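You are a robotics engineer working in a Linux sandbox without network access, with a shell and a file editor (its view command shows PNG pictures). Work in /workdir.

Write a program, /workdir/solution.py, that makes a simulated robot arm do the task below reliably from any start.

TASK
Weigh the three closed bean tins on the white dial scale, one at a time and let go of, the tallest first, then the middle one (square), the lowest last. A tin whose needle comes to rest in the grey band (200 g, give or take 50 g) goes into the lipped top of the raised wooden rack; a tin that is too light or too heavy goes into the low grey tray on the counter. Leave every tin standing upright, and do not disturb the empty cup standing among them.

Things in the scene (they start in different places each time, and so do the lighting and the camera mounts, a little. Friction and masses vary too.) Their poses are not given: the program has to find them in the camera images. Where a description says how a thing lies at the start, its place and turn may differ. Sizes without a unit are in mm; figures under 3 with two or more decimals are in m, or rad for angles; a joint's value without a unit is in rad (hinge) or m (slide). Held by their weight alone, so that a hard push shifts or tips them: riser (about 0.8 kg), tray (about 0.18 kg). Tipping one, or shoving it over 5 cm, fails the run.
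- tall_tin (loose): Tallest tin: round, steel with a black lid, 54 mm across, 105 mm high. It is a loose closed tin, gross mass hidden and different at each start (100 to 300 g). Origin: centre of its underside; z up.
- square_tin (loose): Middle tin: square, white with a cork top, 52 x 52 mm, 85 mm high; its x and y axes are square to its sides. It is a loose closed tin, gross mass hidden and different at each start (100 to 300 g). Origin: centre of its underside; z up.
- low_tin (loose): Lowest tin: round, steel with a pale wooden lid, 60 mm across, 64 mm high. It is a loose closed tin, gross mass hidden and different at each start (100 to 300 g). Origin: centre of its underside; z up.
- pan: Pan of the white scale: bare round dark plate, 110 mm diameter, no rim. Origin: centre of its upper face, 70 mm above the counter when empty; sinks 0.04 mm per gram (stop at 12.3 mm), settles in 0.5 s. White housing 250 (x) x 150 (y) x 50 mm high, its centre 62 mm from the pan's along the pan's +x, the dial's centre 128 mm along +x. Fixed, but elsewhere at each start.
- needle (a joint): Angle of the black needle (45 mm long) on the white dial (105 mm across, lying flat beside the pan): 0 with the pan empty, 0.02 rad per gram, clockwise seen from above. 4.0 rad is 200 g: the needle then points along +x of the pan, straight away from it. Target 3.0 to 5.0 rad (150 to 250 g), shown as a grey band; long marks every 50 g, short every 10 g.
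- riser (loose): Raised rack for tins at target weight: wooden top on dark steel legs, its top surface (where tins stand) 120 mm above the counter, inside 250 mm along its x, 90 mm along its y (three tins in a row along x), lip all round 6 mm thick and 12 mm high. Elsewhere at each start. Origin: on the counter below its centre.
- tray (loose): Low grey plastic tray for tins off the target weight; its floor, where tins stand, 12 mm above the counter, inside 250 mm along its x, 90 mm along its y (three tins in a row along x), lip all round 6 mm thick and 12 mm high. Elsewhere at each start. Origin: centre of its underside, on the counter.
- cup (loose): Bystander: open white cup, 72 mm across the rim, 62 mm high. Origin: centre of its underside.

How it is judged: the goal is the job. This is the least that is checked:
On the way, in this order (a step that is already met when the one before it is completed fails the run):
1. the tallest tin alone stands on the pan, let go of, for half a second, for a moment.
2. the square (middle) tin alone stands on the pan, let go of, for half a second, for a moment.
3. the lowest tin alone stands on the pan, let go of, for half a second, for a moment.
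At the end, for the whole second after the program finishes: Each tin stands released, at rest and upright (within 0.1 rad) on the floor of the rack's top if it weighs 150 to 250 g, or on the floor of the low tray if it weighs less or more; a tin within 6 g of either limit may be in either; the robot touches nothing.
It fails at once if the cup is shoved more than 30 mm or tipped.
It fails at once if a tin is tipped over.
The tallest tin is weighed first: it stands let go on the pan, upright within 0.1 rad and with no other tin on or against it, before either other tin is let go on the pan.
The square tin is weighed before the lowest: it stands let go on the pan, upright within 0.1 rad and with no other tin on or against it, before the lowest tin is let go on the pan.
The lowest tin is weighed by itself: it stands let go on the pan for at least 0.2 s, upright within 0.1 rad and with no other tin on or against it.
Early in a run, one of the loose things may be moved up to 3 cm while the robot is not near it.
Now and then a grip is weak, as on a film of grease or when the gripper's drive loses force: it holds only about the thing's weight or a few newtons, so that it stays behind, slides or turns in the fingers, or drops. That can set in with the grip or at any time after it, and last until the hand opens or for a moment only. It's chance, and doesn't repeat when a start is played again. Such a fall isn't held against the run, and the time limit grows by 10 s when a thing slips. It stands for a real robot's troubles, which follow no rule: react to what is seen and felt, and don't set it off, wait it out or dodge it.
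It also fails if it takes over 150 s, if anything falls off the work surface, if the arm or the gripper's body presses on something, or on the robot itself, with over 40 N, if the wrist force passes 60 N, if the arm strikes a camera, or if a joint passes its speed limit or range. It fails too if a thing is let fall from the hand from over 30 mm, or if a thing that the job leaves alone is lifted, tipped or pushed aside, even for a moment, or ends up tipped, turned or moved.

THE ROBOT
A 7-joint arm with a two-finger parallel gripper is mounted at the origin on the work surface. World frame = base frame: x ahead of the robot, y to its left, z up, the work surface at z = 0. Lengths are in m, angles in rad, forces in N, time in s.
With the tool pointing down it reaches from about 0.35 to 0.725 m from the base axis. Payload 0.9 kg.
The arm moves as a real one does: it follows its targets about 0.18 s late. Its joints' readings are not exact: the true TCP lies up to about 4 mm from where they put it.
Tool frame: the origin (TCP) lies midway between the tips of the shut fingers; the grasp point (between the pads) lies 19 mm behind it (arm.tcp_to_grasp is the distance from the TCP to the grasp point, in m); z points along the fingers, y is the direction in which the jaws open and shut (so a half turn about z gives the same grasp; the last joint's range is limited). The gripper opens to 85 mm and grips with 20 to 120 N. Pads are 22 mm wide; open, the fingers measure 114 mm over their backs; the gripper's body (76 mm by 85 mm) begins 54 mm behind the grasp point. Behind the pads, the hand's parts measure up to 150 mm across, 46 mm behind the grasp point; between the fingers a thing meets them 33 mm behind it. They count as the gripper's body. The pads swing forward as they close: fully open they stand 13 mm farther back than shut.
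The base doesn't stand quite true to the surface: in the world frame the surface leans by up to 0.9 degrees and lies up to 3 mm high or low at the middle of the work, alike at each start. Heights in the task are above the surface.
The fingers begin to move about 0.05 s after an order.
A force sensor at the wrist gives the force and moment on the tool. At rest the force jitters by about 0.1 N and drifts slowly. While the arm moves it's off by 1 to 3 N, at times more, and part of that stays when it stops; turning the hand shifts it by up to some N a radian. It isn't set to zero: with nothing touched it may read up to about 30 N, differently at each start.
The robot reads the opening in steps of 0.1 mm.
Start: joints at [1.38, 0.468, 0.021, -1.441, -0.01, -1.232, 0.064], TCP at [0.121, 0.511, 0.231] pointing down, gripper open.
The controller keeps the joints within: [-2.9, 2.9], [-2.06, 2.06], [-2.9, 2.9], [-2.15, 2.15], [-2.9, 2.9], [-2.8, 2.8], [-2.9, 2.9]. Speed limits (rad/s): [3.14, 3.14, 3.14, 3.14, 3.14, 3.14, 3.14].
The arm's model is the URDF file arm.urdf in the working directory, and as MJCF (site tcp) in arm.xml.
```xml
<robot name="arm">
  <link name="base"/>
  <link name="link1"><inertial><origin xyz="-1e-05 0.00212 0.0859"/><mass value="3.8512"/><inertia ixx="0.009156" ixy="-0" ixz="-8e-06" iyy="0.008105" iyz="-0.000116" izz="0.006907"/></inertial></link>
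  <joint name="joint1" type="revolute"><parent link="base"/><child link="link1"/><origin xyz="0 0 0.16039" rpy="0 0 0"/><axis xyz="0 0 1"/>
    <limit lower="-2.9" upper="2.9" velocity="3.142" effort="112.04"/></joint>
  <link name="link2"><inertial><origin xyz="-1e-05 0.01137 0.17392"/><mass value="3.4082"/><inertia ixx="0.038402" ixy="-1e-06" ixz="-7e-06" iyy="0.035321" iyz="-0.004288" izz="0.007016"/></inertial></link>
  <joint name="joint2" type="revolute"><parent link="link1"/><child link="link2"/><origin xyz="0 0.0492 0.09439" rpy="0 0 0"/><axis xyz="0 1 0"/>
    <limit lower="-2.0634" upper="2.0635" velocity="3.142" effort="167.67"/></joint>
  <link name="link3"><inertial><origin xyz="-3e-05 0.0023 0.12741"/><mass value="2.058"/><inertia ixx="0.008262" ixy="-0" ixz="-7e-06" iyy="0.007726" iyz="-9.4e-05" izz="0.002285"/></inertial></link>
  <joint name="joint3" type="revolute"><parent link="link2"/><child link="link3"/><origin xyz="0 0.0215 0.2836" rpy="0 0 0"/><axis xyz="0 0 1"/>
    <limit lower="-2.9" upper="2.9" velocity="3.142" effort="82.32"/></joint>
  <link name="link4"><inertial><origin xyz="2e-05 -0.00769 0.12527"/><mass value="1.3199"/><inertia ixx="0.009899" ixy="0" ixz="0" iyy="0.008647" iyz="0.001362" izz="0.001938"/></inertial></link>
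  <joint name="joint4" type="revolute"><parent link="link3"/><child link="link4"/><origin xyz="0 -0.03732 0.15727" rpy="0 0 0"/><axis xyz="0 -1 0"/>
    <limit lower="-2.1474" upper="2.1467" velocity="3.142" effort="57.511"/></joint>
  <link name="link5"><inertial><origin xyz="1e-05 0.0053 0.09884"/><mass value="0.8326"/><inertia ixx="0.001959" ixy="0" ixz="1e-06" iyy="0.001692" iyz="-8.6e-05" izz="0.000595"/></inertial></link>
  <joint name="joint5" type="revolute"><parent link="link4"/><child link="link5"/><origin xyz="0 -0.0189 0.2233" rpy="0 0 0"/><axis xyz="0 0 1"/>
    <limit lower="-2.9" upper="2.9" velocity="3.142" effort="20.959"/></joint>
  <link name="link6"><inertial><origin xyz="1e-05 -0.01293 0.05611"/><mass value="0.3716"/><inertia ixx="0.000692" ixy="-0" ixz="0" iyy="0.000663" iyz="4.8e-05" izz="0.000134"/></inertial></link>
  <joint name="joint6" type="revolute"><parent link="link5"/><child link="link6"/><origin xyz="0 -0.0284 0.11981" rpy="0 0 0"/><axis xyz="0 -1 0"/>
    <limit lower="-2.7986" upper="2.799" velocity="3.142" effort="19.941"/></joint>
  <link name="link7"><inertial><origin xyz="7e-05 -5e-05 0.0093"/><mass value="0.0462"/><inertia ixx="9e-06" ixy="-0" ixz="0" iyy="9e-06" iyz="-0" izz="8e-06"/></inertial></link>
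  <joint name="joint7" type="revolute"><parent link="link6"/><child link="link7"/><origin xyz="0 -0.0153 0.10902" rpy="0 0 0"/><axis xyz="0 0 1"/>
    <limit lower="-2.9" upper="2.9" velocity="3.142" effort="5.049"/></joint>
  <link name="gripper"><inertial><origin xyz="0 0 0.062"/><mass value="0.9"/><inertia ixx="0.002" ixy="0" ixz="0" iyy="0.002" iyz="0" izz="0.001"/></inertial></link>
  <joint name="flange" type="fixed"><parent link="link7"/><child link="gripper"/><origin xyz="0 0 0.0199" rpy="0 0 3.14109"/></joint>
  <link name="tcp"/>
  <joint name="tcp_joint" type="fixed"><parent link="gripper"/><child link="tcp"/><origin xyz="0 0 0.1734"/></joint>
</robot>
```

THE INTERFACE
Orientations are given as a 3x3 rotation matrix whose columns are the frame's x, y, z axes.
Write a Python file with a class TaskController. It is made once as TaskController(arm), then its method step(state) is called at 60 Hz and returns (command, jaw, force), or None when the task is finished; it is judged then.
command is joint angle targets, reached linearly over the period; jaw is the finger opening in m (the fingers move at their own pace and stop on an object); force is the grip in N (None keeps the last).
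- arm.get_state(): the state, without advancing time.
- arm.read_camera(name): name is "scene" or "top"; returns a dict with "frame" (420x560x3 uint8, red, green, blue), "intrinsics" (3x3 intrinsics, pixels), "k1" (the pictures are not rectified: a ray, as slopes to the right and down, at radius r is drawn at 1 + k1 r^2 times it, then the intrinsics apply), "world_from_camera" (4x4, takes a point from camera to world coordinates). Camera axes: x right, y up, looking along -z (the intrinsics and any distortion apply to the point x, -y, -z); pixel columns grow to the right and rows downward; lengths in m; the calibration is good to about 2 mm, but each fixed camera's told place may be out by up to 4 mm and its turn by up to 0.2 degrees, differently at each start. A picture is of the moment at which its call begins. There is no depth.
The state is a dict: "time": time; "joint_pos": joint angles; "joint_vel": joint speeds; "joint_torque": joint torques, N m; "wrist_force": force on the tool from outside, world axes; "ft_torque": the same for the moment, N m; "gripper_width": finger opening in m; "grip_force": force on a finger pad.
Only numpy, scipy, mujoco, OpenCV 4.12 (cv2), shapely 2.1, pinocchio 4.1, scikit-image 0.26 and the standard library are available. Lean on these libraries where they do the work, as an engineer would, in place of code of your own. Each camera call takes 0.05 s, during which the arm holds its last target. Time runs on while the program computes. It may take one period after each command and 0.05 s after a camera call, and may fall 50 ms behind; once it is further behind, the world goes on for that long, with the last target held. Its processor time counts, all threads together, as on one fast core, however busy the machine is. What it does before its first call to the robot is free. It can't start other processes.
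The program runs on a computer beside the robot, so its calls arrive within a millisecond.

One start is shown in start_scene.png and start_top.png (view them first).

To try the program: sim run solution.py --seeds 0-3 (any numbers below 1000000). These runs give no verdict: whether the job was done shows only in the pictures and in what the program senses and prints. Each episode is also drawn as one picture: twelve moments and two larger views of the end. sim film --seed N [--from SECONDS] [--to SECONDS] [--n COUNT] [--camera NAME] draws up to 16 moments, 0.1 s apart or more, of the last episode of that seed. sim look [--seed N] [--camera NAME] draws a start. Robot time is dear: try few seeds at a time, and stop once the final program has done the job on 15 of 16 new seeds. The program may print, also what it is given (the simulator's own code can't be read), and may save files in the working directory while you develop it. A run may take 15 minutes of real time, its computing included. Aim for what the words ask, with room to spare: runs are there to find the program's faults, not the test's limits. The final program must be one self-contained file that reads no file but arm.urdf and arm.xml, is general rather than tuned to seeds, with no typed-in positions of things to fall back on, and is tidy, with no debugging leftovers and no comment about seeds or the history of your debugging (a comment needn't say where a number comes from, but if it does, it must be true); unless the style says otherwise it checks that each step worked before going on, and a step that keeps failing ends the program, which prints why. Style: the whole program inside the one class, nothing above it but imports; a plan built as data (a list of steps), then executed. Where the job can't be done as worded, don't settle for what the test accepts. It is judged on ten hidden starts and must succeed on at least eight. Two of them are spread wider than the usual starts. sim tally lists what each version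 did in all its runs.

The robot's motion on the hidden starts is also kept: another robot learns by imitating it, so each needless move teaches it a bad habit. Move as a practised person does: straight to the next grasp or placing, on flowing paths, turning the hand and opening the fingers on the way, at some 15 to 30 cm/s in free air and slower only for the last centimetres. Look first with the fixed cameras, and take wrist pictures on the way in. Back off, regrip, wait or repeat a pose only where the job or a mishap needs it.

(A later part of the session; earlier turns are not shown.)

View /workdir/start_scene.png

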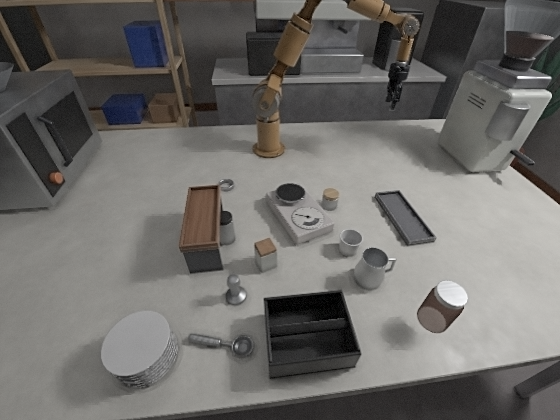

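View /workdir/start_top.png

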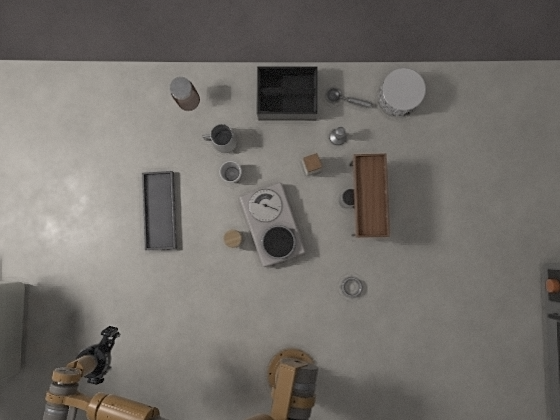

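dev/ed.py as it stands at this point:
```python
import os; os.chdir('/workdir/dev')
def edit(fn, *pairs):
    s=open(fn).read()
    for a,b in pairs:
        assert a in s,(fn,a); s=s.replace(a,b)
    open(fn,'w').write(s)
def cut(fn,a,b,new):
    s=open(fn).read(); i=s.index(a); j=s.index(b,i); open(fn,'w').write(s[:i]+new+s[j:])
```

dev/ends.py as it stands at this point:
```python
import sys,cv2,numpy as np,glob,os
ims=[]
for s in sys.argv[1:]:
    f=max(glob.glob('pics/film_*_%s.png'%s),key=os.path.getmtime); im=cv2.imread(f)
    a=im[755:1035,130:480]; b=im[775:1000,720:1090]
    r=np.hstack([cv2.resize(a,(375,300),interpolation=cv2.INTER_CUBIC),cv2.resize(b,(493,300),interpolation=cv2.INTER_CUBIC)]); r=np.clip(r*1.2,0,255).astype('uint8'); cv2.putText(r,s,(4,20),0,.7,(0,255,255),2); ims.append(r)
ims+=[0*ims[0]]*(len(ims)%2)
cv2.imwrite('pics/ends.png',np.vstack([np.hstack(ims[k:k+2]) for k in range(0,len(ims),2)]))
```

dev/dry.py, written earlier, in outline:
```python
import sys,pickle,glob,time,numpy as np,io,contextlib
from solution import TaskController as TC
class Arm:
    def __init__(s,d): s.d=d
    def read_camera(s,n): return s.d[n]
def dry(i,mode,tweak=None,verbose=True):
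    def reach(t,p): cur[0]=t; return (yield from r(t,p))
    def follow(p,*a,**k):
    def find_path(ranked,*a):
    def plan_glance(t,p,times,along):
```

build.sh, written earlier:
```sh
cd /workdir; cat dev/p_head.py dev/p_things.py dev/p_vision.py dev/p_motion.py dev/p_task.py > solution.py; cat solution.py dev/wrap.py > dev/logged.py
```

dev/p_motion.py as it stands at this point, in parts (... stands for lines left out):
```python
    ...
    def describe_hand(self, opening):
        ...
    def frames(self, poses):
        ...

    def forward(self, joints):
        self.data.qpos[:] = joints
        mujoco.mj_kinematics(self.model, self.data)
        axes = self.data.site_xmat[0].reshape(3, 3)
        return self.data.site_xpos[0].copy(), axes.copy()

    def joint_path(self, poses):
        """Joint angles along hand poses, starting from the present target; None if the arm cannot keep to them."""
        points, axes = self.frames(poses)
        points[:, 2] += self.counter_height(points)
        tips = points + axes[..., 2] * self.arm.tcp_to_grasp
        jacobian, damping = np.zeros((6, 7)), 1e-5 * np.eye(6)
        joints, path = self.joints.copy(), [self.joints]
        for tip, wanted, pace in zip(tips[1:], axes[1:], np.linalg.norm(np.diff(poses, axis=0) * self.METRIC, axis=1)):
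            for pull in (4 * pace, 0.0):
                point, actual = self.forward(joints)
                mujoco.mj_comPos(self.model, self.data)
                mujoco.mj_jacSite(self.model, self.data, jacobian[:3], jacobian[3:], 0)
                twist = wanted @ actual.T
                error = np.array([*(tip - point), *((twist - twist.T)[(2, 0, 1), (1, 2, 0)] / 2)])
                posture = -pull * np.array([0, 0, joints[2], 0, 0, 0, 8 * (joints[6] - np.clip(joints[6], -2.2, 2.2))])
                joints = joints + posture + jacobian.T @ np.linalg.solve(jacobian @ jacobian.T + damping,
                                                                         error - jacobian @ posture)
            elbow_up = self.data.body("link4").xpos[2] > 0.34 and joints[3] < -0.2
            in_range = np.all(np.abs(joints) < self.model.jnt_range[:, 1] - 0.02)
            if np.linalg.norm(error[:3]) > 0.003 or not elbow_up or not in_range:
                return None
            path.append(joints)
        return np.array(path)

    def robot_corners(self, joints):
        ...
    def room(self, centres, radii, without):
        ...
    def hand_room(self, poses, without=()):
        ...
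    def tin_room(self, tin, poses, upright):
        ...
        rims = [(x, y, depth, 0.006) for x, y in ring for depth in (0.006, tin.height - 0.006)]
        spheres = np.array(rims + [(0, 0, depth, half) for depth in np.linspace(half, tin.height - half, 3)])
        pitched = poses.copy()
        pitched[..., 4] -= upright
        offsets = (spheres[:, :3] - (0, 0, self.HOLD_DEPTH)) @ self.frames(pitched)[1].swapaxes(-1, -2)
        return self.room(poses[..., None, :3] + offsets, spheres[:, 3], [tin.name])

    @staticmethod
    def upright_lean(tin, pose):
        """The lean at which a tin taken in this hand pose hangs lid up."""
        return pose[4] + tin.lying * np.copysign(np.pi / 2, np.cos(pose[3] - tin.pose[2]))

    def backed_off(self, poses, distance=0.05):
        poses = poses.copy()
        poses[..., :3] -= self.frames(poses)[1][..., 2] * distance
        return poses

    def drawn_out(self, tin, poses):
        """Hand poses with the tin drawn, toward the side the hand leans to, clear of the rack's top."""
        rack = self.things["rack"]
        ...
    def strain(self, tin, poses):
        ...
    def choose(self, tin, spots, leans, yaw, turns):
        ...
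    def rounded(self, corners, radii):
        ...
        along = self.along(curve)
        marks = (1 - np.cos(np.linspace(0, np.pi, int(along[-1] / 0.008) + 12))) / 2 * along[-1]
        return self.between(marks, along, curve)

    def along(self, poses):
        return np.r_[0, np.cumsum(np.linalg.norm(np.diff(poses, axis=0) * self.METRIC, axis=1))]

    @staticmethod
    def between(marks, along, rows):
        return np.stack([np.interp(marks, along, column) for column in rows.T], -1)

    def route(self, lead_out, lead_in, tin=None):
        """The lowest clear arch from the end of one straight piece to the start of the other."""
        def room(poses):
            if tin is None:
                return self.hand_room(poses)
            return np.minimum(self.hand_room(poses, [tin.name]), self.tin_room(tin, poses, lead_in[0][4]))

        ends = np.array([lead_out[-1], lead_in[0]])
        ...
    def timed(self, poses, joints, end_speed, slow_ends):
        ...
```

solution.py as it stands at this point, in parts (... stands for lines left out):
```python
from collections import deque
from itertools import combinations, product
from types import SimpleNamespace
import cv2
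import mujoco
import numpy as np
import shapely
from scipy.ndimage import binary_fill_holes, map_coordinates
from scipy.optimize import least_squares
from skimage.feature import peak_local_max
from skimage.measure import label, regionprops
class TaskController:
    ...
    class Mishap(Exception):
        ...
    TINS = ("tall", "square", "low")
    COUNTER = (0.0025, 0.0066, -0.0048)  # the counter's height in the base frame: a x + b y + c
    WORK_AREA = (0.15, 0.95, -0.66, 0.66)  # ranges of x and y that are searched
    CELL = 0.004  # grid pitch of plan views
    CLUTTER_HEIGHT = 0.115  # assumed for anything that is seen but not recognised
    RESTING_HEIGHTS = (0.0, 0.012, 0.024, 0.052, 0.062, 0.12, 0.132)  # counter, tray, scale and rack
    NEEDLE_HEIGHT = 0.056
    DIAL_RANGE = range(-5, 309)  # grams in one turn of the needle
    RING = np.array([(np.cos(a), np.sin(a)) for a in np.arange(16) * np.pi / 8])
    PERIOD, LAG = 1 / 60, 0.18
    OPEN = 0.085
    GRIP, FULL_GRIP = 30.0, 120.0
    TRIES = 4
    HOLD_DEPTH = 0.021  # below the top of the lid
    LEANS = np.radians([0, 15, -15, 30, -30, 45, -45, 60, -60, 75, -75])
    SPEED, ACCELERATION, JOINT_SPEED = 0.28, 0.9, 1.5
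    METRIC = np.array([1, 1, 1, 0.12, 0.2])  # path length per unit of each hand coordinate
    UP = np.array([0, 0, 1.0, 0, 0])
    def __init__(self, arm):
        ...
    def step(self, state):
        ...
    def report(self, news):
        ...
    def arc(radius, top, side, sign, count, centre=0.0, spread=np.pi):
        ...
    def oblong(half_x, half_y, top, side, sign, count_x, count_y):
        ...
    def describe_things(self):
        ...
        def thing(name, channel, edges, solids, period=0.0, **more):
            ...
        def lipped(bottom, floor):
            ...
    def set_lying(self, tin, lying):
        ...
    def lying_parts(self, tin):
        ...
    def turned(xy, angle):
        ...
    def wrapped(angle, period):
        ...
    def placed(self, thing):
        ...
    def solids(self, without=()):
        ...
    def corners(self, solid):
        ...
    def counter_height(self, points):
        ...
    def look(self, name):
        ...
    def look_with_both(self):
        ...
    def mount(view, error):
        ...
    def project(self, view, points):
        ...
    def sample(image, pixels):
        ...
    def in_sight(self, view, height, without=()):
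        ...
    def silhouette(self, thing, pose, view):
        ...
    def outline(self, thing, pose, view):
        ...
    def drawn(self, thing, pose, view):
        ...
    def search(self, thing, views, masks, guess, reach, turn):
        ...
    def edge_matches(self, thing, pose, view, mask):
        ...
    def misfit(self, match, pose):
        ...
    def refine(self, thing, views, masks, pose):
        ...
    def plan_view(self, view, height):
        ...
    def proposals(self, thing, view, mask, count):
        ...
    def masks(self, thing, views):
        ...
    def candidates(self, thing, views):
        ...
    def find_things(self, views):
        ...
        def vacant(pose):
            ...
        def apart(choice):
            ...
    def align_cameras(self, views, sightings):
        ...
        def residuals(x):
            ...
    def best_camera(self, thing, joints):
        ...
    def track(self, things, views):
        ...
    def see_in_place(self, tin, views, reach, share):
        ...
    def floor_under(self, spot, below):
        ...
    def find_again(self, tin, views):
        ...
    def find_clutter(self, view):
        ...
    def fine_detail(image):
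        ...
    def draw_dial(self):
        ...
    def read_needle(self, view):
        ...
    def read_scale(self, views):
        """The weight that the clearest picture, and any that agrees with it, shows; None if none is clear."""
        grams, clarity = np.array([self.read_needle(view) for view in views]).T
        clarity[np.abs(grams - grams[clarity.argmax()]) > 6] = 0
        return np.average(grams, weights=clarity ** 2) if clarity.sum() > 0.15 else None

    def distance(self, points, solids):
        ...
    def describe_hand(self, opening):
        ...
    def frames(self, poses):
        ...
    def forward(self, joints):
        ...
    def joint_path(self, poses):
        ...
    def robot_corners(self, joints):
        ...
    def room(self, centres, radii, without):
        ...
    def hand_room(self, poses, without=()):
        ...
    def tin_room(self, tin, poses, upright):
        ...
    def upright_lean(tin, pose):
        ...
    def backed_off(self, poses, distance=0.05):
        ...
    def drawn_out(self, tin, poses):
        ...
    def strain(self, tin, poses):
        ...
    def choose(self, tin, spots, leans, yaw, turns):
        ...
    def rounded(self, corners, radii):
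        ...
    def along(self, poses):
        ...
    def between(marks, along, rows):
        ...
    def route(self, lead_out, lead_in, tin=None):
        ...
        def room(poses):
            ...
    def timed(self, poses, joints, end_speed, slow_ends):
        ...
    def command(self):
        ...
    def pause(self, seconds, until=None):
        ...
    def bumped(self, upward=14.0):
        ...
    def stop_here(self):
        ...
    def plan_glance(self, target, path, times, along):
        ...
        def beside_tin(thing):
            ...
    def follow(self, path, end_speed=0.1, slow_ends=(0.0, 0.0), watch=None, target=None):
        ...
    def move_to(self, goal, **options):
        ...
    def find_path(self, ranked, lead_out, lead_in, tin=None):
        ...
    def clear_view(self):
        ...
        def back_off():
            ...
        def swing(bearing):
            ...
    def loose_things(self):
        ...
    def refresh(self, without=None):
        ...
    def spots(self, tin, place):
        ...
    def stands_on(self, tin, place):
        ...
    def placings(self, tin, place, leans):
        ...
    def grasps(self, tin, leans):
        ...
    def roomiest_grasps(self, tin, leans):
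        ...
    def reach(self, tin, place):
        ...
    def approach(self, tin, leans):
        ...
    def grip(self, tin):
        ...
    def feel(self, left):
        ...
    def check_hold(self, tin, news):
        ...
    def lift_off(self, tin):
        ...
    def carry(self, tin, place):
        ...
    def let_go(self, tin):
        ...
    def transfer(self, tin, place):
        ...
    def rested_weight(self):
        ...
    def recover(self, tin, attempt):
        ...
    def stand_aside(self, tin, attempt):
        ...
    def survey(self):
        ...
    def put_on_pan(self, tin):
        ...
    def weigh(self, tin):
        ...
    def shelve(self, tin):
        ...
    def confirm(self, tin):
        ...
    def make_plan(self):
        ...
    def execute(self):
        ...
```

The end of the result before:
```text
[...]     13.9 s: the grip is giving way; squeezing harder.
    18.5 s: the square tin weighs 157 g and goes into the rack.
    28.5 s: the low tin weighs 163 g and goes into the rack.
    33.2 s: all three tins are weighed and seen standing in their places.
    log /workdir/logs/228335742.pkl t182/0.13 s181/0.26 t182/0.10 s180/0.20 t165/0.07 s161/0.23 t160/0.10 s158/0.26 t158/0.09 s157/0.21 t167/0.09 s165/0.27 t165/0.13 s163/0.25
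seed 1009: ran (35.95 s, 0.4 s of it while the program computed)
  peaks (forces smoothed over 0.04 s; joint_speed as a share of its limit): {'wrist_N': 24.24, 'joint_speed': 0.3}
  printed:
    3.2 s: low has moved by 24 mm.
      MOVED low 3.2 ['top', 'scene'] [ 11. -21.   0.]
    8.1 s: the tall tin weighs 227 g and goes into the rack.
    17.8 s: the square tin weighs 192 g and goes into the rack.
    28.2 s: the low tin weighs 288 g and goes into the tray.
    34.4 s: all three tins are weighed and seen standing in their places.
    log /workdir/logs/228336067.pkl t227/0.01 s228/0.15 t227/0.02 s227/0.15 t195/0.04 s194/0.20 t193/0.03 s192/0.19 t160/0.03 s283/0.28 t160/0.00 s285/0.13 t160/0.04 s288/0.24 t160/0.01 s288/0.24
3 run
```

```bash
cd /workdir; OMP_NUM_THREADS=1 python dev/conf.py | tail -6; cp pics/z.png pics/conf.png; cat dev/dial.py; OMP_NUM_THREADS=1 python dev/dial.py logs/228336067.pkl logs/228335742.pkl
```

View /workdir/pics/conf.png

View /workdir/pics/z.png

```text
227634439 low 0.49 w/t 0.00(0.00) w/s 0.39(0.59) l/t 0.00(0.00) l/s -0.08(0.57)
228335742 square 0.43 w/t 0.36(0.66) w/s 0.34(0.77) l/t 0.31(0.66) l/s 0.28(0.78)
228335742 low 0.43 w/t 0.00(0.00) w/s 0.36(0.55) l/t 0.08(0.02) l/s -0.18(0.57)
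228336067 square 0.41 w/t 0.21(1.00) w/s 0.23(0.59) l/t 0.58(1.00) l/s 0.15(0.64)
228343030 square 0.46 w/t 0.09(0.20) w/s 0.33(1.00) l/t 0.35(0.28) l/s 0.40(1.00)
228343030 low 0.36 w/t 0.00(0.00) w/s 0.08(0.55) l/t 0.00(0.00) l/s 0.19(0.52)
from plot import *
from types import SimpleNamespace as NS
def replay(D,k):
    st,doing,n,r=D['shots'][k]; c=TC.__new__(TC); c.__dict__.update(base.__dict__); c.arm=NS(read_camera=lambda n:r); c.state=st; c.mount_errors=D['errors']
    for nm,t in c.things.items(): t.pose,t.base=(D['poses'][nm] if nm in('scale','rack') else (None,0))
    return c,c.look(n)
base=TC(None)
if __name__=='__main__':
  rows=[]
  for fn in sys.argv[1:] or [max(glob.glob('logs/*.pkl'),key=os.path.getmtime)]:
    D=pickle.load(open(fn,'rb')); row=[]
    for k,s in enumerate(D['shots']):
        if s[1]!='weigh' or (k and D['shots'][k-1][0] is s[0] and D['shots'][k-2][0] is s[0]): continue
        c,v=replay(D,k); pose=c.things['scale'].pose
        flat=np.stack(np.meshgrid(np.arange(-130,130),-np.arange(-130,130)),-1)*.5e-3+(0.128,0)
        px=c.project(v,np.dstack([c.turned(flat,pose[2])+pose[:2],np.full((260,260),.056)]))
        im=cv2.remap(s[3]['frame'],px.astype('f'),None,cv2.INTER_CUBIC); m=c.sample(c.in_sight(v,.056),px)<.5; im[m,2]=200
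        g,q=c.read_needle(v); a=4-.02*g; cv2.circle(im,(int(130+100*np.cos(a)),int(130-100*np.sin(a))),3,(255,0,0),-1)
        cv2.putText(im,'%s %d %.2f'%(s[2],g,q),(2,15),0,.5,(255,255,0)); row.append(im)
    row=(row+[0*row[0]]*6)[:6]; rows.append(np.hstack(row))
  cv2.imwrite('pics/z.png',np.vstack(rows)[...,::-1])
```

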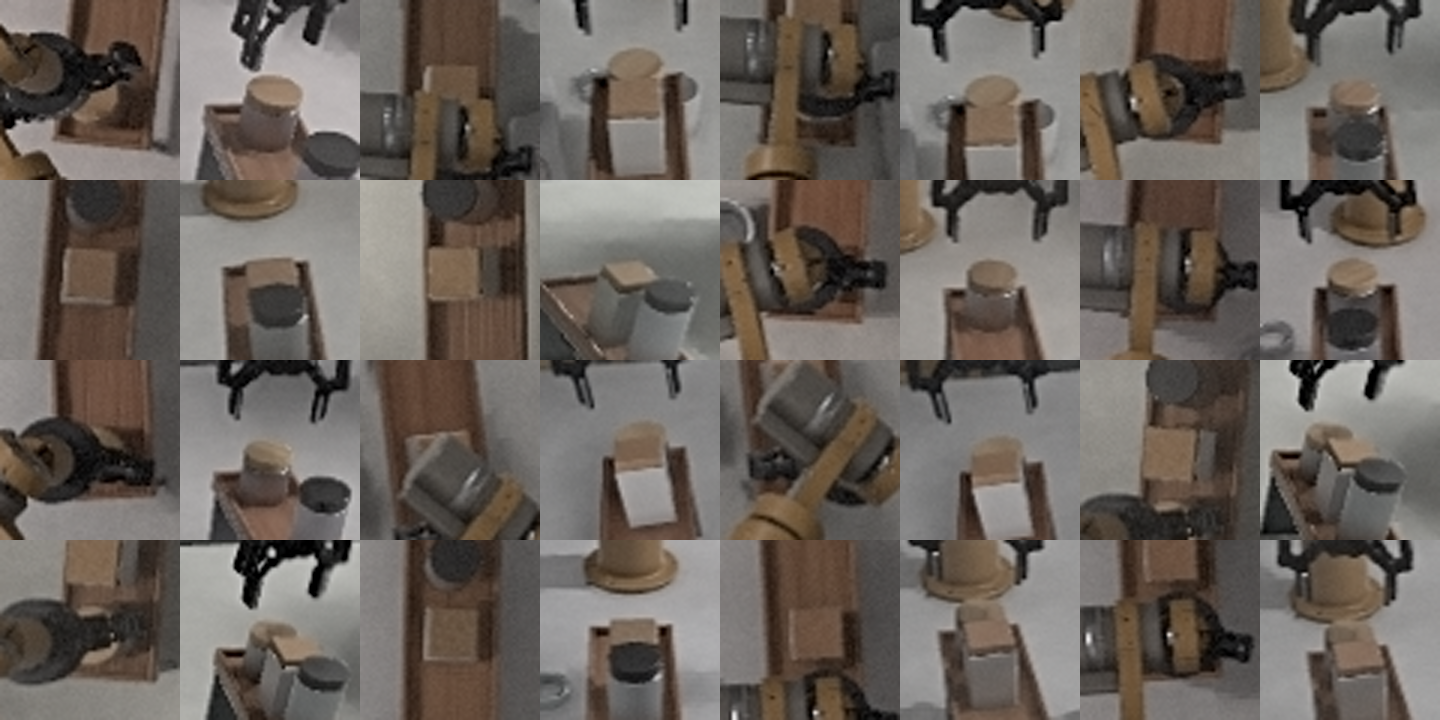

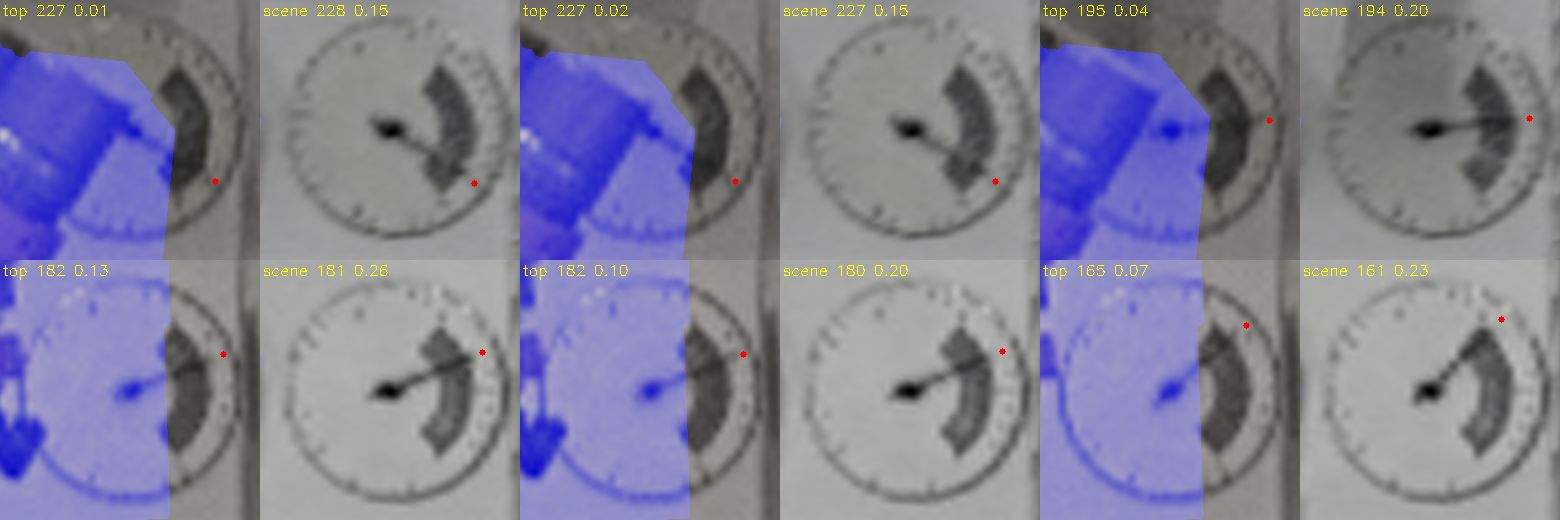

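```bash
cd /workdir; cat > dev/clar.py <<'E'
from dial import *
good=[];bad=[]
for fn in sorted(glob.glob('logs/*.pkl')):
    D=pickle.load(open(fn,'rb'))
    if 'errors' not in D or D['poses']['scale'][0] is None: continue
    groups=[];last=-9
    for k,s in enumerate(D['shots']):
        if s[1]!='weigh': continue
        if s[0]['time']-last>4: groups.append([])
        last=s[0]['time']; c,v=replay(D,k); groups[-1].append((*c.read_needle(v),s[2]))
    for g in groups:
        ref=max(g,key=lambda r:r[1])[0]
        for r in g: (good if abs(r[0]-ref)<14 else bad).append((round(float(r[1]),2),r[2],r[0],ref))
print(len(good),len(bad)); print(sorted(bad)[::-1][:12]); print(np.percentile([g[0] for g in good if g[1]=='scene'],[0,2,5,10,25,50]))
E
PYTHONPATH=dev:. OMP_NUM_THREADS=1 python dev/clar.py
```

```text
Traceback (most recent call last):
  File "/workdir/dev/clar.py", line 1, in <module>
    from dial import *
  File "/workdir/dev/dial.py", line 1, in <module>
    from plot import *
  File "/workdir/dev/plot.py", line 1, in <module>
    import sys,pickle,glob,os,numpy as np,cv2
ModuleNotFoundError: No module named 'cv2'
```

```bash
cd /workdir; OMP_NUM_THREADS=1 python dev/clar.py
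```

```text
172 7
[(0.1, 'top', 194, 209), (0.04, 'top', 160, 283), (0.03, 'top', 160, 283), (0.02, 'top', 161, 239), (0.01, 'top', 160, 283), (0.0, 'top', 243, 296), (0.0, 'top', 160, 283)]
[0.06  0.088 0.114 0.13  0.15  0.2  ]
```

```bash
cd /workdir/dev; python - <<'E'
from ed import *
edit('p_vision.py',("clarity.sum() > 0.15","clarity.sum() > 0.11"))
E
cd ..; sh dev/build.sh; md5sum solution.py; OMP_NUM_THREADS=1 sim run solution.py --seeds 2000-2005 2>&1 | grep -v drawn; python dev/ends.py 2000 2001 2002 2003 2004 2005
```

View /workdir/pics/ends.png

```text
ffb298df2f8b3a0b7403cf6d95228f50  solution.py
seed 2000: ran (41.18 s, 0.81 s of it while the program computed)
  peaks (forces smoothed over 0.04 s; joint_speed as a share of its limit): {'wrist_N': 10.53, 'joint_speed': 0.29}
  printed:
    4.6 s: tray has moved by 29 mm.
    9.8 s: the tall tin weighs 204 g and goes into the rack.
    10.6 s: shelve (tall tin) failed: the grip gave way as the tin was lifted.
    22.1 s: the square tin weighs 249 g and goes into the rack.
    34.1 s: the low tin weighs 245 g and goes into the rack.
    39.6 s: all three tins are weighed and seen standing in their places.
seed 2001: ran (34.22 s, 0.65 s of it while the program computed)
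  peaks (forces smoothed over 0.04 s; joint_speed as a share of its limit): {'wrist_N': 12.96, 'joint_speed': 0.42}
  printed:
    3.5 s: square has moved by 29 mm.
    5.4 s: put_on_pan (tall tin) failed: the grip gave way as the tin was lifted.
    9.2 s: the tall tin weighs 260 g and goes into the tray.
    19.0 s: the square tin weighs 167 g and goes into the rack.
    28.0 s: the low tin weighs 291 g and goes into the tray.
    32.6 s: all three tins are weighed and seen standing in their places.
seed 2002: ran (32.48 s, 0.23 s of it while the program computed)
  peaks (forces smoothed over 0.04 s; joint_speed as a share of its limit): {'wrist_N': 18.02, 'joint_speed': 0.33}
  printed:
    2.0 s: tall has moved by 19 mm.
    7.5 s: the tall tin weighs 137 g and goes into the tray.
    17.3 s: the square tin weighs 137 g and goes into the tray.
    26.9 s: the low tin weighs 127 g and goes into the tray.
    30.9 s: all three tins are weighed and seen standing in their places.
seed 2003: ran (38.53 s, 1.03 s of it while the program computed)
  peaks (forces smoothed over 0.04 s; joint_speed as a share of its limit): {'wrist_N': 14.79, 'joint_speed': 0.48}
  printed:
    4.4 s: square has moved by 22 mm.
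    8.8 s: the tall tin weighs 109 g and goes into the tray.
    9.6 s: shelve (tall tin) failed: the grip gave way as the tin was lifted.
    20.9 s: the square tin weighs 188 g and goes into the rack.
    35.0 s: the low tin weighs 226 g and goes into the rack.
    35.4 s: shelve (low tin) failed: there is no clear way for the hand.
    36.0 s: shelve (low tin) failed: there is no clear way for the hand.
    36.5 s: shelve (low tin) failed: there is no clear way for the hand.
    37.1 s: shelve (low tin) failed: there is no clear way for the hand.
    37.1 s: giving up, as shelve (low tin) has failed 4 times.
seed 2004: ran (32.63 s, 0.58 s of it while the program computed)
  peaks (forces smoothed over 0.04 s; joint_speed as a share of its limit): {'wrist_N': 15.66, 'joint_speed': 0.4}
  printed:
    6.9 s: low has moved by 18 mm.
    7.2 s: the tall tin weighs 129 g and goes into the tray.
    17.0 s: the square tin weighs 161 g and goes into the rack.
    27.1 s: the low tin weighs 124 g and goes into the tray.
    31.0 s: all three tins are weighed and seen standing in their places.
seed 2005: ran (41.08 s, 0.69 s of it while the program computed)
  peaks (forces smoothed over 0.04 s; joint_speed as a share of its limit): {'wrist_N': 15.27, 'joint_speed': 0.36}
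  printed:
    3.4 s: rack has moved by 27 mm.
    9.9 s: the tall tin weighs 223 g and goes into the rack.
    22.7 s: the square tin weighs 201 g and goes into the rack.
    34.3 s: the low tin weighs 181 g and goes into the rack.
    39.5 s: all three tins are weighed and seen standing in their places.
6 run
```

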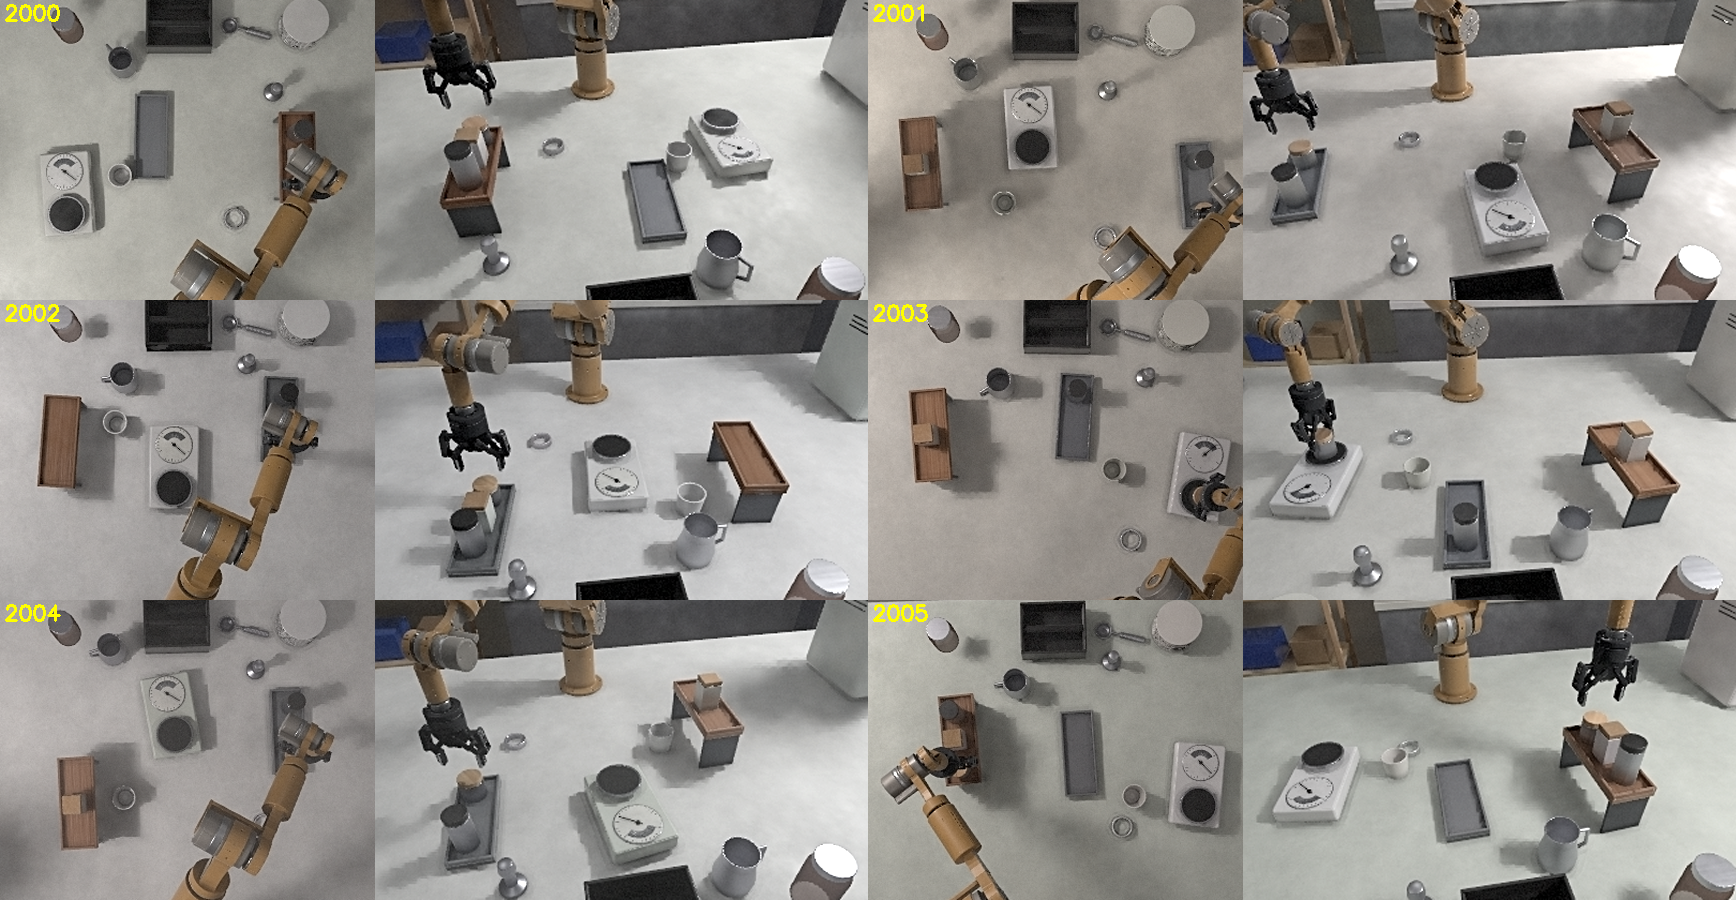

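```bash
cd /workdir; ls dev data | head -80; grep -l "cap_" dev/*.py *.py; cat dev/wide.py; cat $(grep -l "pickle.dump" dev/*.py *.py | head -1)
```

```text
data:
cap_000.pkl
cap_001.pkl
cap_002.pkl
cap_003.pkl
cap_004.pkl
cap_005.pkl
cap_006.pkl
cap_007.pkl
cap_008.pkl
cap_009.pkl
cap_010.pkl
cap_011.pkl
cap_012.pkl
cap_013.pkl
cap_014.pkl
cap_015.pkl
cap_016.pkl
cap_017.pkl
cap_018.pkl
cap_019.pkl
cap_020.pkl
cap_021.pkl
cap_022.pkl
cap_023.pkl
cap_024.pkl
cap_025.pkl
cap_026.pkl
cap_027.pkl
cap_028.pkl
cap_029.pkl
cap_030.pkl
cap_031.pkl
cap_032.pkl
cap_033.pkl
cap_034.pkl
cap_035.pkl

dev:
avg.py
build.sh
cal.py
capture.py
clar.py
conf.py
dial.py
dropper.py
droptest.py
dry.py
dump.py
ed.py
ends.py
logged.py
lying.py
p_head.py
p_motion.py
p_task.py
p_things.py
p_vision.py
plot.py
probe.py
probetest.py
racks.py
sheet.py
shots.py
stack.py
t2.py
t3.py
t4.py
t5.py
t6.py
t7.py
t8.py
t9.py
tv.py
vis.py
whichseed.py
wide.py
wrap.py
zoom.py
dev/avg.py
dev/cal.py
dev/capture.py
dev/dry.py
dev/sheet.py
dev/tv.py
dev/zoom.py
from dry import *
import collections, shapely
res=collections.Counter(); costs=[]
for k in range(int(sys.argv[1]),int(sys.argv[2])):
    rng=np.random.default_rng(k); info=[]
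    def tweak(c):
        old={n:t.pose.copy() for n,t in c.things.items()}
        def foot(t,low): return shapely.union_all([shapely.MultiPoint(c.corners(s)[:,:2]).convex_hull for s in c.placed(t) if s[6]<low])
        done=[]
        for n in ('rack','scale','tray','tall','square','low','cup'):
            t=c.things[n]
            for _ in range(3000):
                if n in('rack','scale','tray'):
                    p=old[n]+np.r_[rng.uniform(-.05,.05,2),rng.uniform(-.25,.25)]; p[1]*=1.1; ok=.37<np.hypot(*p[:2])<.73
                else: p=np.r_[rng.uniform(.33,.74),rng.uniform(-.36,.36),rng.uniform(-3,3)]; ok=.36<np.hypot(*p[:2])<.74
                t.pose=p; f=foot(t,1)
                if not ok: continue
                pts=np.array(f.exterior.segmentize(.01).coords); cells=((pts-c.WORK_AREA[::2])/c.CELL).astype(int)
                if c.clutter[np.clip(cells[:,1],0,329),np.clip(cells[:,0],0,199)].min()<.01: continue
                if all(f.distance(foot(o,.1 if n in c.TINS else 1))>.03 for o in done) and (n not in c.TINS or not foot(c.things['rack'],1).contains(shapely.Point(p[:2]))): break
            done.append(t)
        info.append({n:t.pose.round(2).tolist() for n,t in c.things.items()})
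    ok,cost=dry(k%36,k%3,tweak,False); res[ok]+=1; costs.append(cost)
    if not ok: print('   ',k,info)
print(res,np.sort(costs)[::-1][:8])
import pickle, os, glob, numpy as np
class TaskController:
    def __init__(self, arm):
        self.arm=arm
    def step(self, state):
        d={'state':state}
        for c in ('top','scene'):
            d[c]=self.arm.read_camera(c)
        d['top2']=self.arm.read_camera('top')
        d['scene2']=self.arm.read_camera('scene')
        n=len(glob.glob('/workdir/data/cap_*.pkl'))
        pickle.dump(d,open('/workdir/data/cap_%03d.pkl'%n,'wb'))
        np.set_printoptions(precision=4,suppress=True)
        if n<2:
            print(state, dir(self.arm), self.arm.tcp_to_grasp)
            for c in ('top','scene'): print({k:v for k,v in d[c].items() if k!='frame'})
        return None
```

```bash
cd /workdir; sim run dev/capture.py --seeds 2003 | head -3; cat > dev/t10.py <<'E'
from dry import *
import solution
TCr=TC.route; TCj=TC.joint_path
def route(s,lo,li,tin=None):
    s.why=[]; r=TCr(s,lo,li,tin)
    if r is None: print('  noroute',lo[0],li[-1],s.why, s.joints)
    return r
def jp(s,p):
    r=TCj(s,p)
    if r is None:
        for k in range(2,len(p),2):
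            q=TCj(s,p[:k])
            if q is None: break
            last=q[-1]
        s.why=('ik',k,len(p),p[k],last)
    return r
TC.route=route; TC.joint_path=jp
for m in (0,1): dry(36,m)
E
OMP_NUM_THREADS=1 python dev/t10.py
```

```text
seed 2003: ran (1.5 s)
  peaks (forces smoothed over 0.04 s; joint_speed as a share of its limit): {'wrist_N': 0.08, 'joint_speed': 0.0}
1 run
36 0 T32 cpu 0.24 [0.9 2.1 2.8 1.8] (29,0 z0.25)(5,0 z0.20)(5,14 z0.15)(5,14 z0.26)(-68,0 z0.27)(-69,0 z0.18)(5,0 z0.24)c2.9(45,59 z0.26)(-114,59 z0.16)(-114,0 z0.11)   noroute [0.573 0.377 0.186 0.103 0.   ] [0.645 0.287 0.043 0.785 1.309] ('ik', 46, 81, array([0.607, 0.266, 0.213, 0.714, 1.172]), array([ 0.121,  0.452,  0.312, -2.084, -0.373,  0.426,  0.099])) [ 0.522  0.867  0.252 -0.902 -0.195 -1.392  0.621] 31.8 s: giving up, as shelve (low tin) has failed 1 times.
36 1 T32 cpu 0.26 [1.2 2.1 2.9 2.6] (29,0 z0.25)(5,0 z0.20)(11,0 z0.20)(-68,0 z0.17)(-69,0 z0.18)(-3,0 z0.18)c2.9(45,59 z0.14)(-99,59 z0.17)(-99,0 z0.11)(-3,0 z0.16)(-3,0 z0.12)   noroute [ 0.645 -0.039  0.074 -0.059  0.   ] [0.645 0.287 0.043 0.785 1.309] ('ik', 48, 78, array([0.619, 0.181, 0.103, 0.577, 0.986]), array([-0.139,  0.635,  0.435, -2.1  , -0.159,  0.39 , -0.233])) [-0.106  0.882  0.18  -1.231 -0.16  -1.043  0.149]   noroute [ 0.413 -0.4    0.108 -1.731  0.   ] [ 0.57  -0.034  0.051 -0.321  0.   ] ('ik', 20, 78, array([ 0.428, -0.363,  0.161, -1.588,  0.   ]), array([-1.078,  0.641,  0.396, -1.469,  2.878,  1.084, -2.11 ])) [-1.112  0.72   0.405 -1.489  2.827  0.997 -2.034]
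```

```bash
cd /workdir; cat > dev/t11.py <<'E'
from dry import *
TCf=TC.follow
def follow(s,p,*a,**k):
    q=p[1]; print('   goal',p[0][-1],'q',q[-1].round(2),'max|j5| %.2f'%np.abs(q[:,4]).max(),'j6 max %.2f'%q[:,5].max(),file=sys.stderr); return (yield from TCf(s,p,*a,**k))
TC.follow=follow
for m in (0,1): dry(36,m)
E
OMP_NUM_THREADS=1 python dev/t11.py; cat > dev/t12.py <<'E'
from dry import *
import wide_lib
E
rm dev/t12.py; nproc
```

```text
36 0 T32 cpu 0.34 [0.9 2.1 2.8 1.8] (29,0 z0.25)(5,0 z0.20)(5,14 z0.15)(5,14 z0.26)(-68,0 z0.27)(-69,0 z0.18)(5,0 z0.24)c2.9(45,59 z0.26)(-114,59 z0.16)(-114,0 z0.11) 31.8 s: shelve (low tin) failed: there is no clear way for the hand. 31.8 s: giving up, as shelve (low tin) has failed 1 times.
36 1 T32 cpu 0.17 [1.2 2.1 2.9 2.6] (29,0 z0.25)(5,0 z0.20)(11,0 z0.20)(-68,0 z0.17)(-69,0 z0.18)(-3,0 z0.18)c2.9(45,59 z0.14)(-99,59 z0.17)(-99,0 z0.11)(-3,0 z0.16)(-3,0 z0.12)
4
   goal [ 0.668 -0.149  0.084  0.524  0.   ] q [-0.16  0.99 -0.04 -0.98  0.03 -1.17 -0.72] max|j5| 0.09 j6 max -1.01
   goal [ 0.413 -0.4    0.146  0.101  0.   ] q [-0.64  0.71 -0.13 -1.39  0.1  -1.05 -0.89] max|j5| 0.10 j6 max -1.05
   goal [ 0.413 -0.4    0.146  0.101  0.262] q [-0.81  0.61 -0.03 -1.55  0.3  -0.85 -1.12] max|j5| 0.30 j6 max -0.85
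   goal [0.649 0.385 0.2   0.103 0.262] q [ 0.59  0.89  0.08 -0.85 -0.21 -1.18  0.59] max|j5| 0.30 j6 max -0.81
   goal [ 0.544  0.236  0.064 -1.204  0.   ] q [ 0.53  0.85 -0.13 -1.38  0.12 -0.92  1.57] max|j5| 0.21 j6 max -0.92
   goal [ 0.413 -0.4    0.126 -1.208  0.   ] q [-0.69  0.72 -0.05 -1.43  0.04 -1.    0.46] max|j5| 0.12 j6 max -0.92
   goal [0.573 0.377 0.183 0.103 0.   ] q [ 0.52  0.87  0.25 -0.91 -0.19 -1.38  0.62] max|j5| 0.21 j6 max -1.00
   goal [0.645 0.287 0.043 0.785 1.047] q [-0.17  0.94  0.64 -1.97 -0.29  0.53 -0.46] max|j5| 0.29 j6 max 0.55
   goal [ 0.413 -0.4    0.105 -1.993  1.047] q [-0.31  0.92 -0.11 -1.5   2.03  1.15 -0.81] max|j5| 2.05 j6 max 1.18
   goal [ 0.413 -0.4    0.108 -1.993  0.   ] q [-1.1   0.72  0.38 -1.49  2.85  0.99 -1.79] max|j5| 2.85 j6 max 1.15
   goal [ 0.668 -0.149  0.084  0.524  0.   ] q [-0.16  0.99 -0.04 -0.98  0.03 -1.17 -0.72] max|j5| 0.09 j6 max -1.01
   goal [ 0.413 -0.4    0.146  0.101  0.   ] q [-0.64  0.71 -0.13 -1.39  0.1  -1.05 -0.89] max|j5| 0.10 j6 max -1.05
   goal [ 0.721 -0.043  0.092  0.203  0.   ] q [-0.04  1.08  0.06 -0.76 -0.05 -1.31 -0.2 ] max|j5| 0.10 j6 max -1.06
   goal [ 0.544  0.236  0.064 -1.204  0.   ] q [ 0.59  0.87 -0.23 -1.35  0.22 -0.94  1.5 ] max|j5| 0.22 j6 max -0.94
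   goal [ 0.413 -0.4    0.126 -1.208  0.   ] q [-0.68  0.72 -0.07 -1.42  0.06 -1.    0.44] max|j5| 0.22 j6 max -0.94
   goal [ 0.645 -0.039  0.072 -0.059  0.   ] q [-0.11  0.89  0.18 -1.23 -0.16 -1.04  0.15] max|j5| 0.16 j6 max -1.01
   goal [0.645 0.287 0.043 0.785 1.047] q [-0.11  0.93  0.56 -1.97 -0.36  0.57 -0.35] max|j5| 0.37 j6 max 0.59
   goal [ 0.413 -0.4    0.105 -1.731  1.047] q [-0.23  0.86 -0.21 -1.7   1.83  0.9  -0.72] max|j5| 1.87 j6 max 0.91
   goal [ 0.413 -0.4    0.108 -1.731  0.   ] q [-1.11  0.72  0.41 -1.49  2.83  1.   -2.03] max|j5| 2.83 j6 max 1.00
   goal [ 0.57  -0.034  0.051 -0.059  0.   ] q [-0.73  0.95  1.04 -1.56  2.26  1.15 -2.57] max|j5| 2.88 j6 max 1.20
   goal [ 0.57  -0.034  0.124 -0.059  0.   ] q [-0.78  0.87  1.16 -1.52  2.32  1.29 -2.6 ] max|j5| 2.32 j6 max 1.29
```

```bash
cd /workdir/dev; python - <<'E'
from ed import *
edit('p_motion.py',
('''                posture = -pull * np.array([0, 0, joints[2], 0, 0, 0, 8 * (joints[6] - np.clip(joints[6], -2.2, 2.2))])
''','''                posture = -pull * self.awkwardness(joints)
'''),
('''            if np.linalg.norm(error[:3]) > 0.003 or not elbow_up or not in_range:
''','''            wrist_over = joints[5] > 0 and abs(joints[4]) > 1.4  # pointing down again would need joint 5 past its limit
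            if np.linalg.norm(error[:3]) > 0.003 or wrist_over or not elbow_up or not in_range:
'''),
('''    def joint_path(self, poses):''','''    @staticmethod
    def awkwardness(joints):
        """What the spare joint works against: an elbow swung out, a wrist rolling over, a last joint near its end."""
        bent_up = np.clip(2 * joints[5] + 1, 0, 1)
        return np.array([0, 0, joints[2], 0, GAIN * bent_up * joints[4], 0, 8 * (joints[6] - np.clip(joints[6], -2.2, 2.2))])

    def joint_path(self, poses):'''))
E
cd ..; sh dev/build.sh; cat > dev/flip.py <<'E'
from dry import *
import solution
solution.GAIN=float(sys.argv[1])
TCf=TC.follow; worst=[0,0]
def follow(s,p,*a,**k):
    q=p[1]; worst[0]=max(worst[0],np.abs(q[q[:,5]>0,4]).max(initial=0)); worst[1]=max(worst[1],np.abs(q[:,2]).max()); return (yield from TCf(s,p,*a,**k))
TC.follow=follow
for i in map(int,sys.argv[2:]):
  for m in (0,1):
    worst[:]=0,0; dry(i,m); print('      j5up %.2f j3 %.2f'%tuple(worst))
E
for g in 0 3 8 16; do (OMP_NUM_THREADS=1 python dev/flip.py $g 36 > /tmp/f$g.txt 2>&1 &) ; done; sleep 25; tail /tmp/f0.txt /tmp/f3.txt /tmp/f8.txt /tmp/f16.txt
```

```text
==> /tmp/f0.txt <==
36 0 T26 cpu 0.24 [0.9 2.1 0.3 1.6] (29,0 z0.25)(5,0 z0.20)(5,14 z0.15)(5,14 z0.26)(-68,0 z0.27)(-69,0 z0.18)(5,0 z0.24)c2.9(45,59 z0.26) 26.2 s: put_on_pan (low tin) failed: there is no clear way for the hand. 26.2 s: giving up, as put_on_pan (low tin) has failed 1 times.
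      j5up 0.29 j3 0.86
36 1 T23 cpu 0.53 [0.6 2.1 0.4 1.5] (29,0 z0.25)(5,0 z0.20)(11,0 z0.20)(-68,0 z0.17)(-69,0 z0.18)(-3,0 z0.18)c2.9(45,59 z0.14) 22.9 s: put_on_pan (low tin) failed: there is no clear way for the hand. 22.9 s: giving up, as put_on_pan (low tin) has failed 1 times.
      j5up 0.37 j3 0.62

==> /tmp/f3.txt <==
36 0 T36 cpu 0.20 [1.4 2.1 0.4 1.8] (29,0 z0.25)(5,0 z0.20)(5,14 z0.15)(5,14 z0.26)(-68,0 z0.27)(-69,0 z0.18)(5,0 z0.24)c2.9(45,59 z0.26)c1.7(50,59 z0.16)(50,0 z0.11)(20,0 z0.22)(20,0 z0.23)
      j5up 0.43 j3 1.45
36 1 T32 cpu 0.44 [1.5 2.1 0.4 1.8] (29,0 z0.25)(5,0 z0.20)(11,0 z0.20)(-68,0 z0.17)(-69,0 z0.18)(-3,0 z0.18)c2.9(45,59 z0.14)c1.7(50,59 z0.17)(50,0 z0.11)(11,0 z0.16)(11,0 z0.12)
      j5up 0.44 j3 1.49

==> /tmp/f8.txt <==
36 0 T36 cpu 0.20 [1.4 2.1 0.3 1.9] (29,0 z0.25)(5,0 z0.20)(5,14 z0.15)(5,14 z0.26)(-68,0 z0.27)(-69,0 z0.18)(5,0 z0.24)c2.9(45,59 z0.26)c1.7(50,59 z0.16)(50,0 z0.11)(20,0 z0.22)(20,0 z0.23)
      j5up 0.18 j3 1.36
36 1 T32 cpu 0.18 [1.4 2.1 0.2 1.8] (29,0 z0.25)(5,0 z0.20)(11,0 z0.20)(-68,0 z0.17)(-69,0 z0.18)(-3,0 z0.18)c2.9(45,59 z0.14)(35,59 z0.17)(35,0 z0.11)(11,0 z0.16)(11,0 z0.12)
      j5up 0.22 j3 1.42

==> /tmp/f16.txt <==
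36 0 T36 cpu 0.20 [1.4 2.1 0.3 1.8] (29,0 z0.25)(5,0 z0.20)(5,14 z0.15)(5,14 z0.26)(-68,0 z0.27)(-69,0 z0.18)(5,0 z0.24)c2.9(45,59 z0.26)(35,59 z0.16)(35,0 z0.11)(20,0 z0.22)(20,0 z0.23)
      j5up 0.09 j3 1.38
36 1 T32 cpu 0.15 [1.4 2.1 0.2 1.8] (29,0 z0.25)(5,0 z0.20)(11,0 z0.20)(-68,0 z0.17)(-69,0 z0.18)(-3,0 z0.18)c2.9(45,59 z0.14)(35,59 z0.17)(35,0 z0.11)(11,0 z0.16)(11,0 z0.12)
      j5up 0.15 j3 1.42
```

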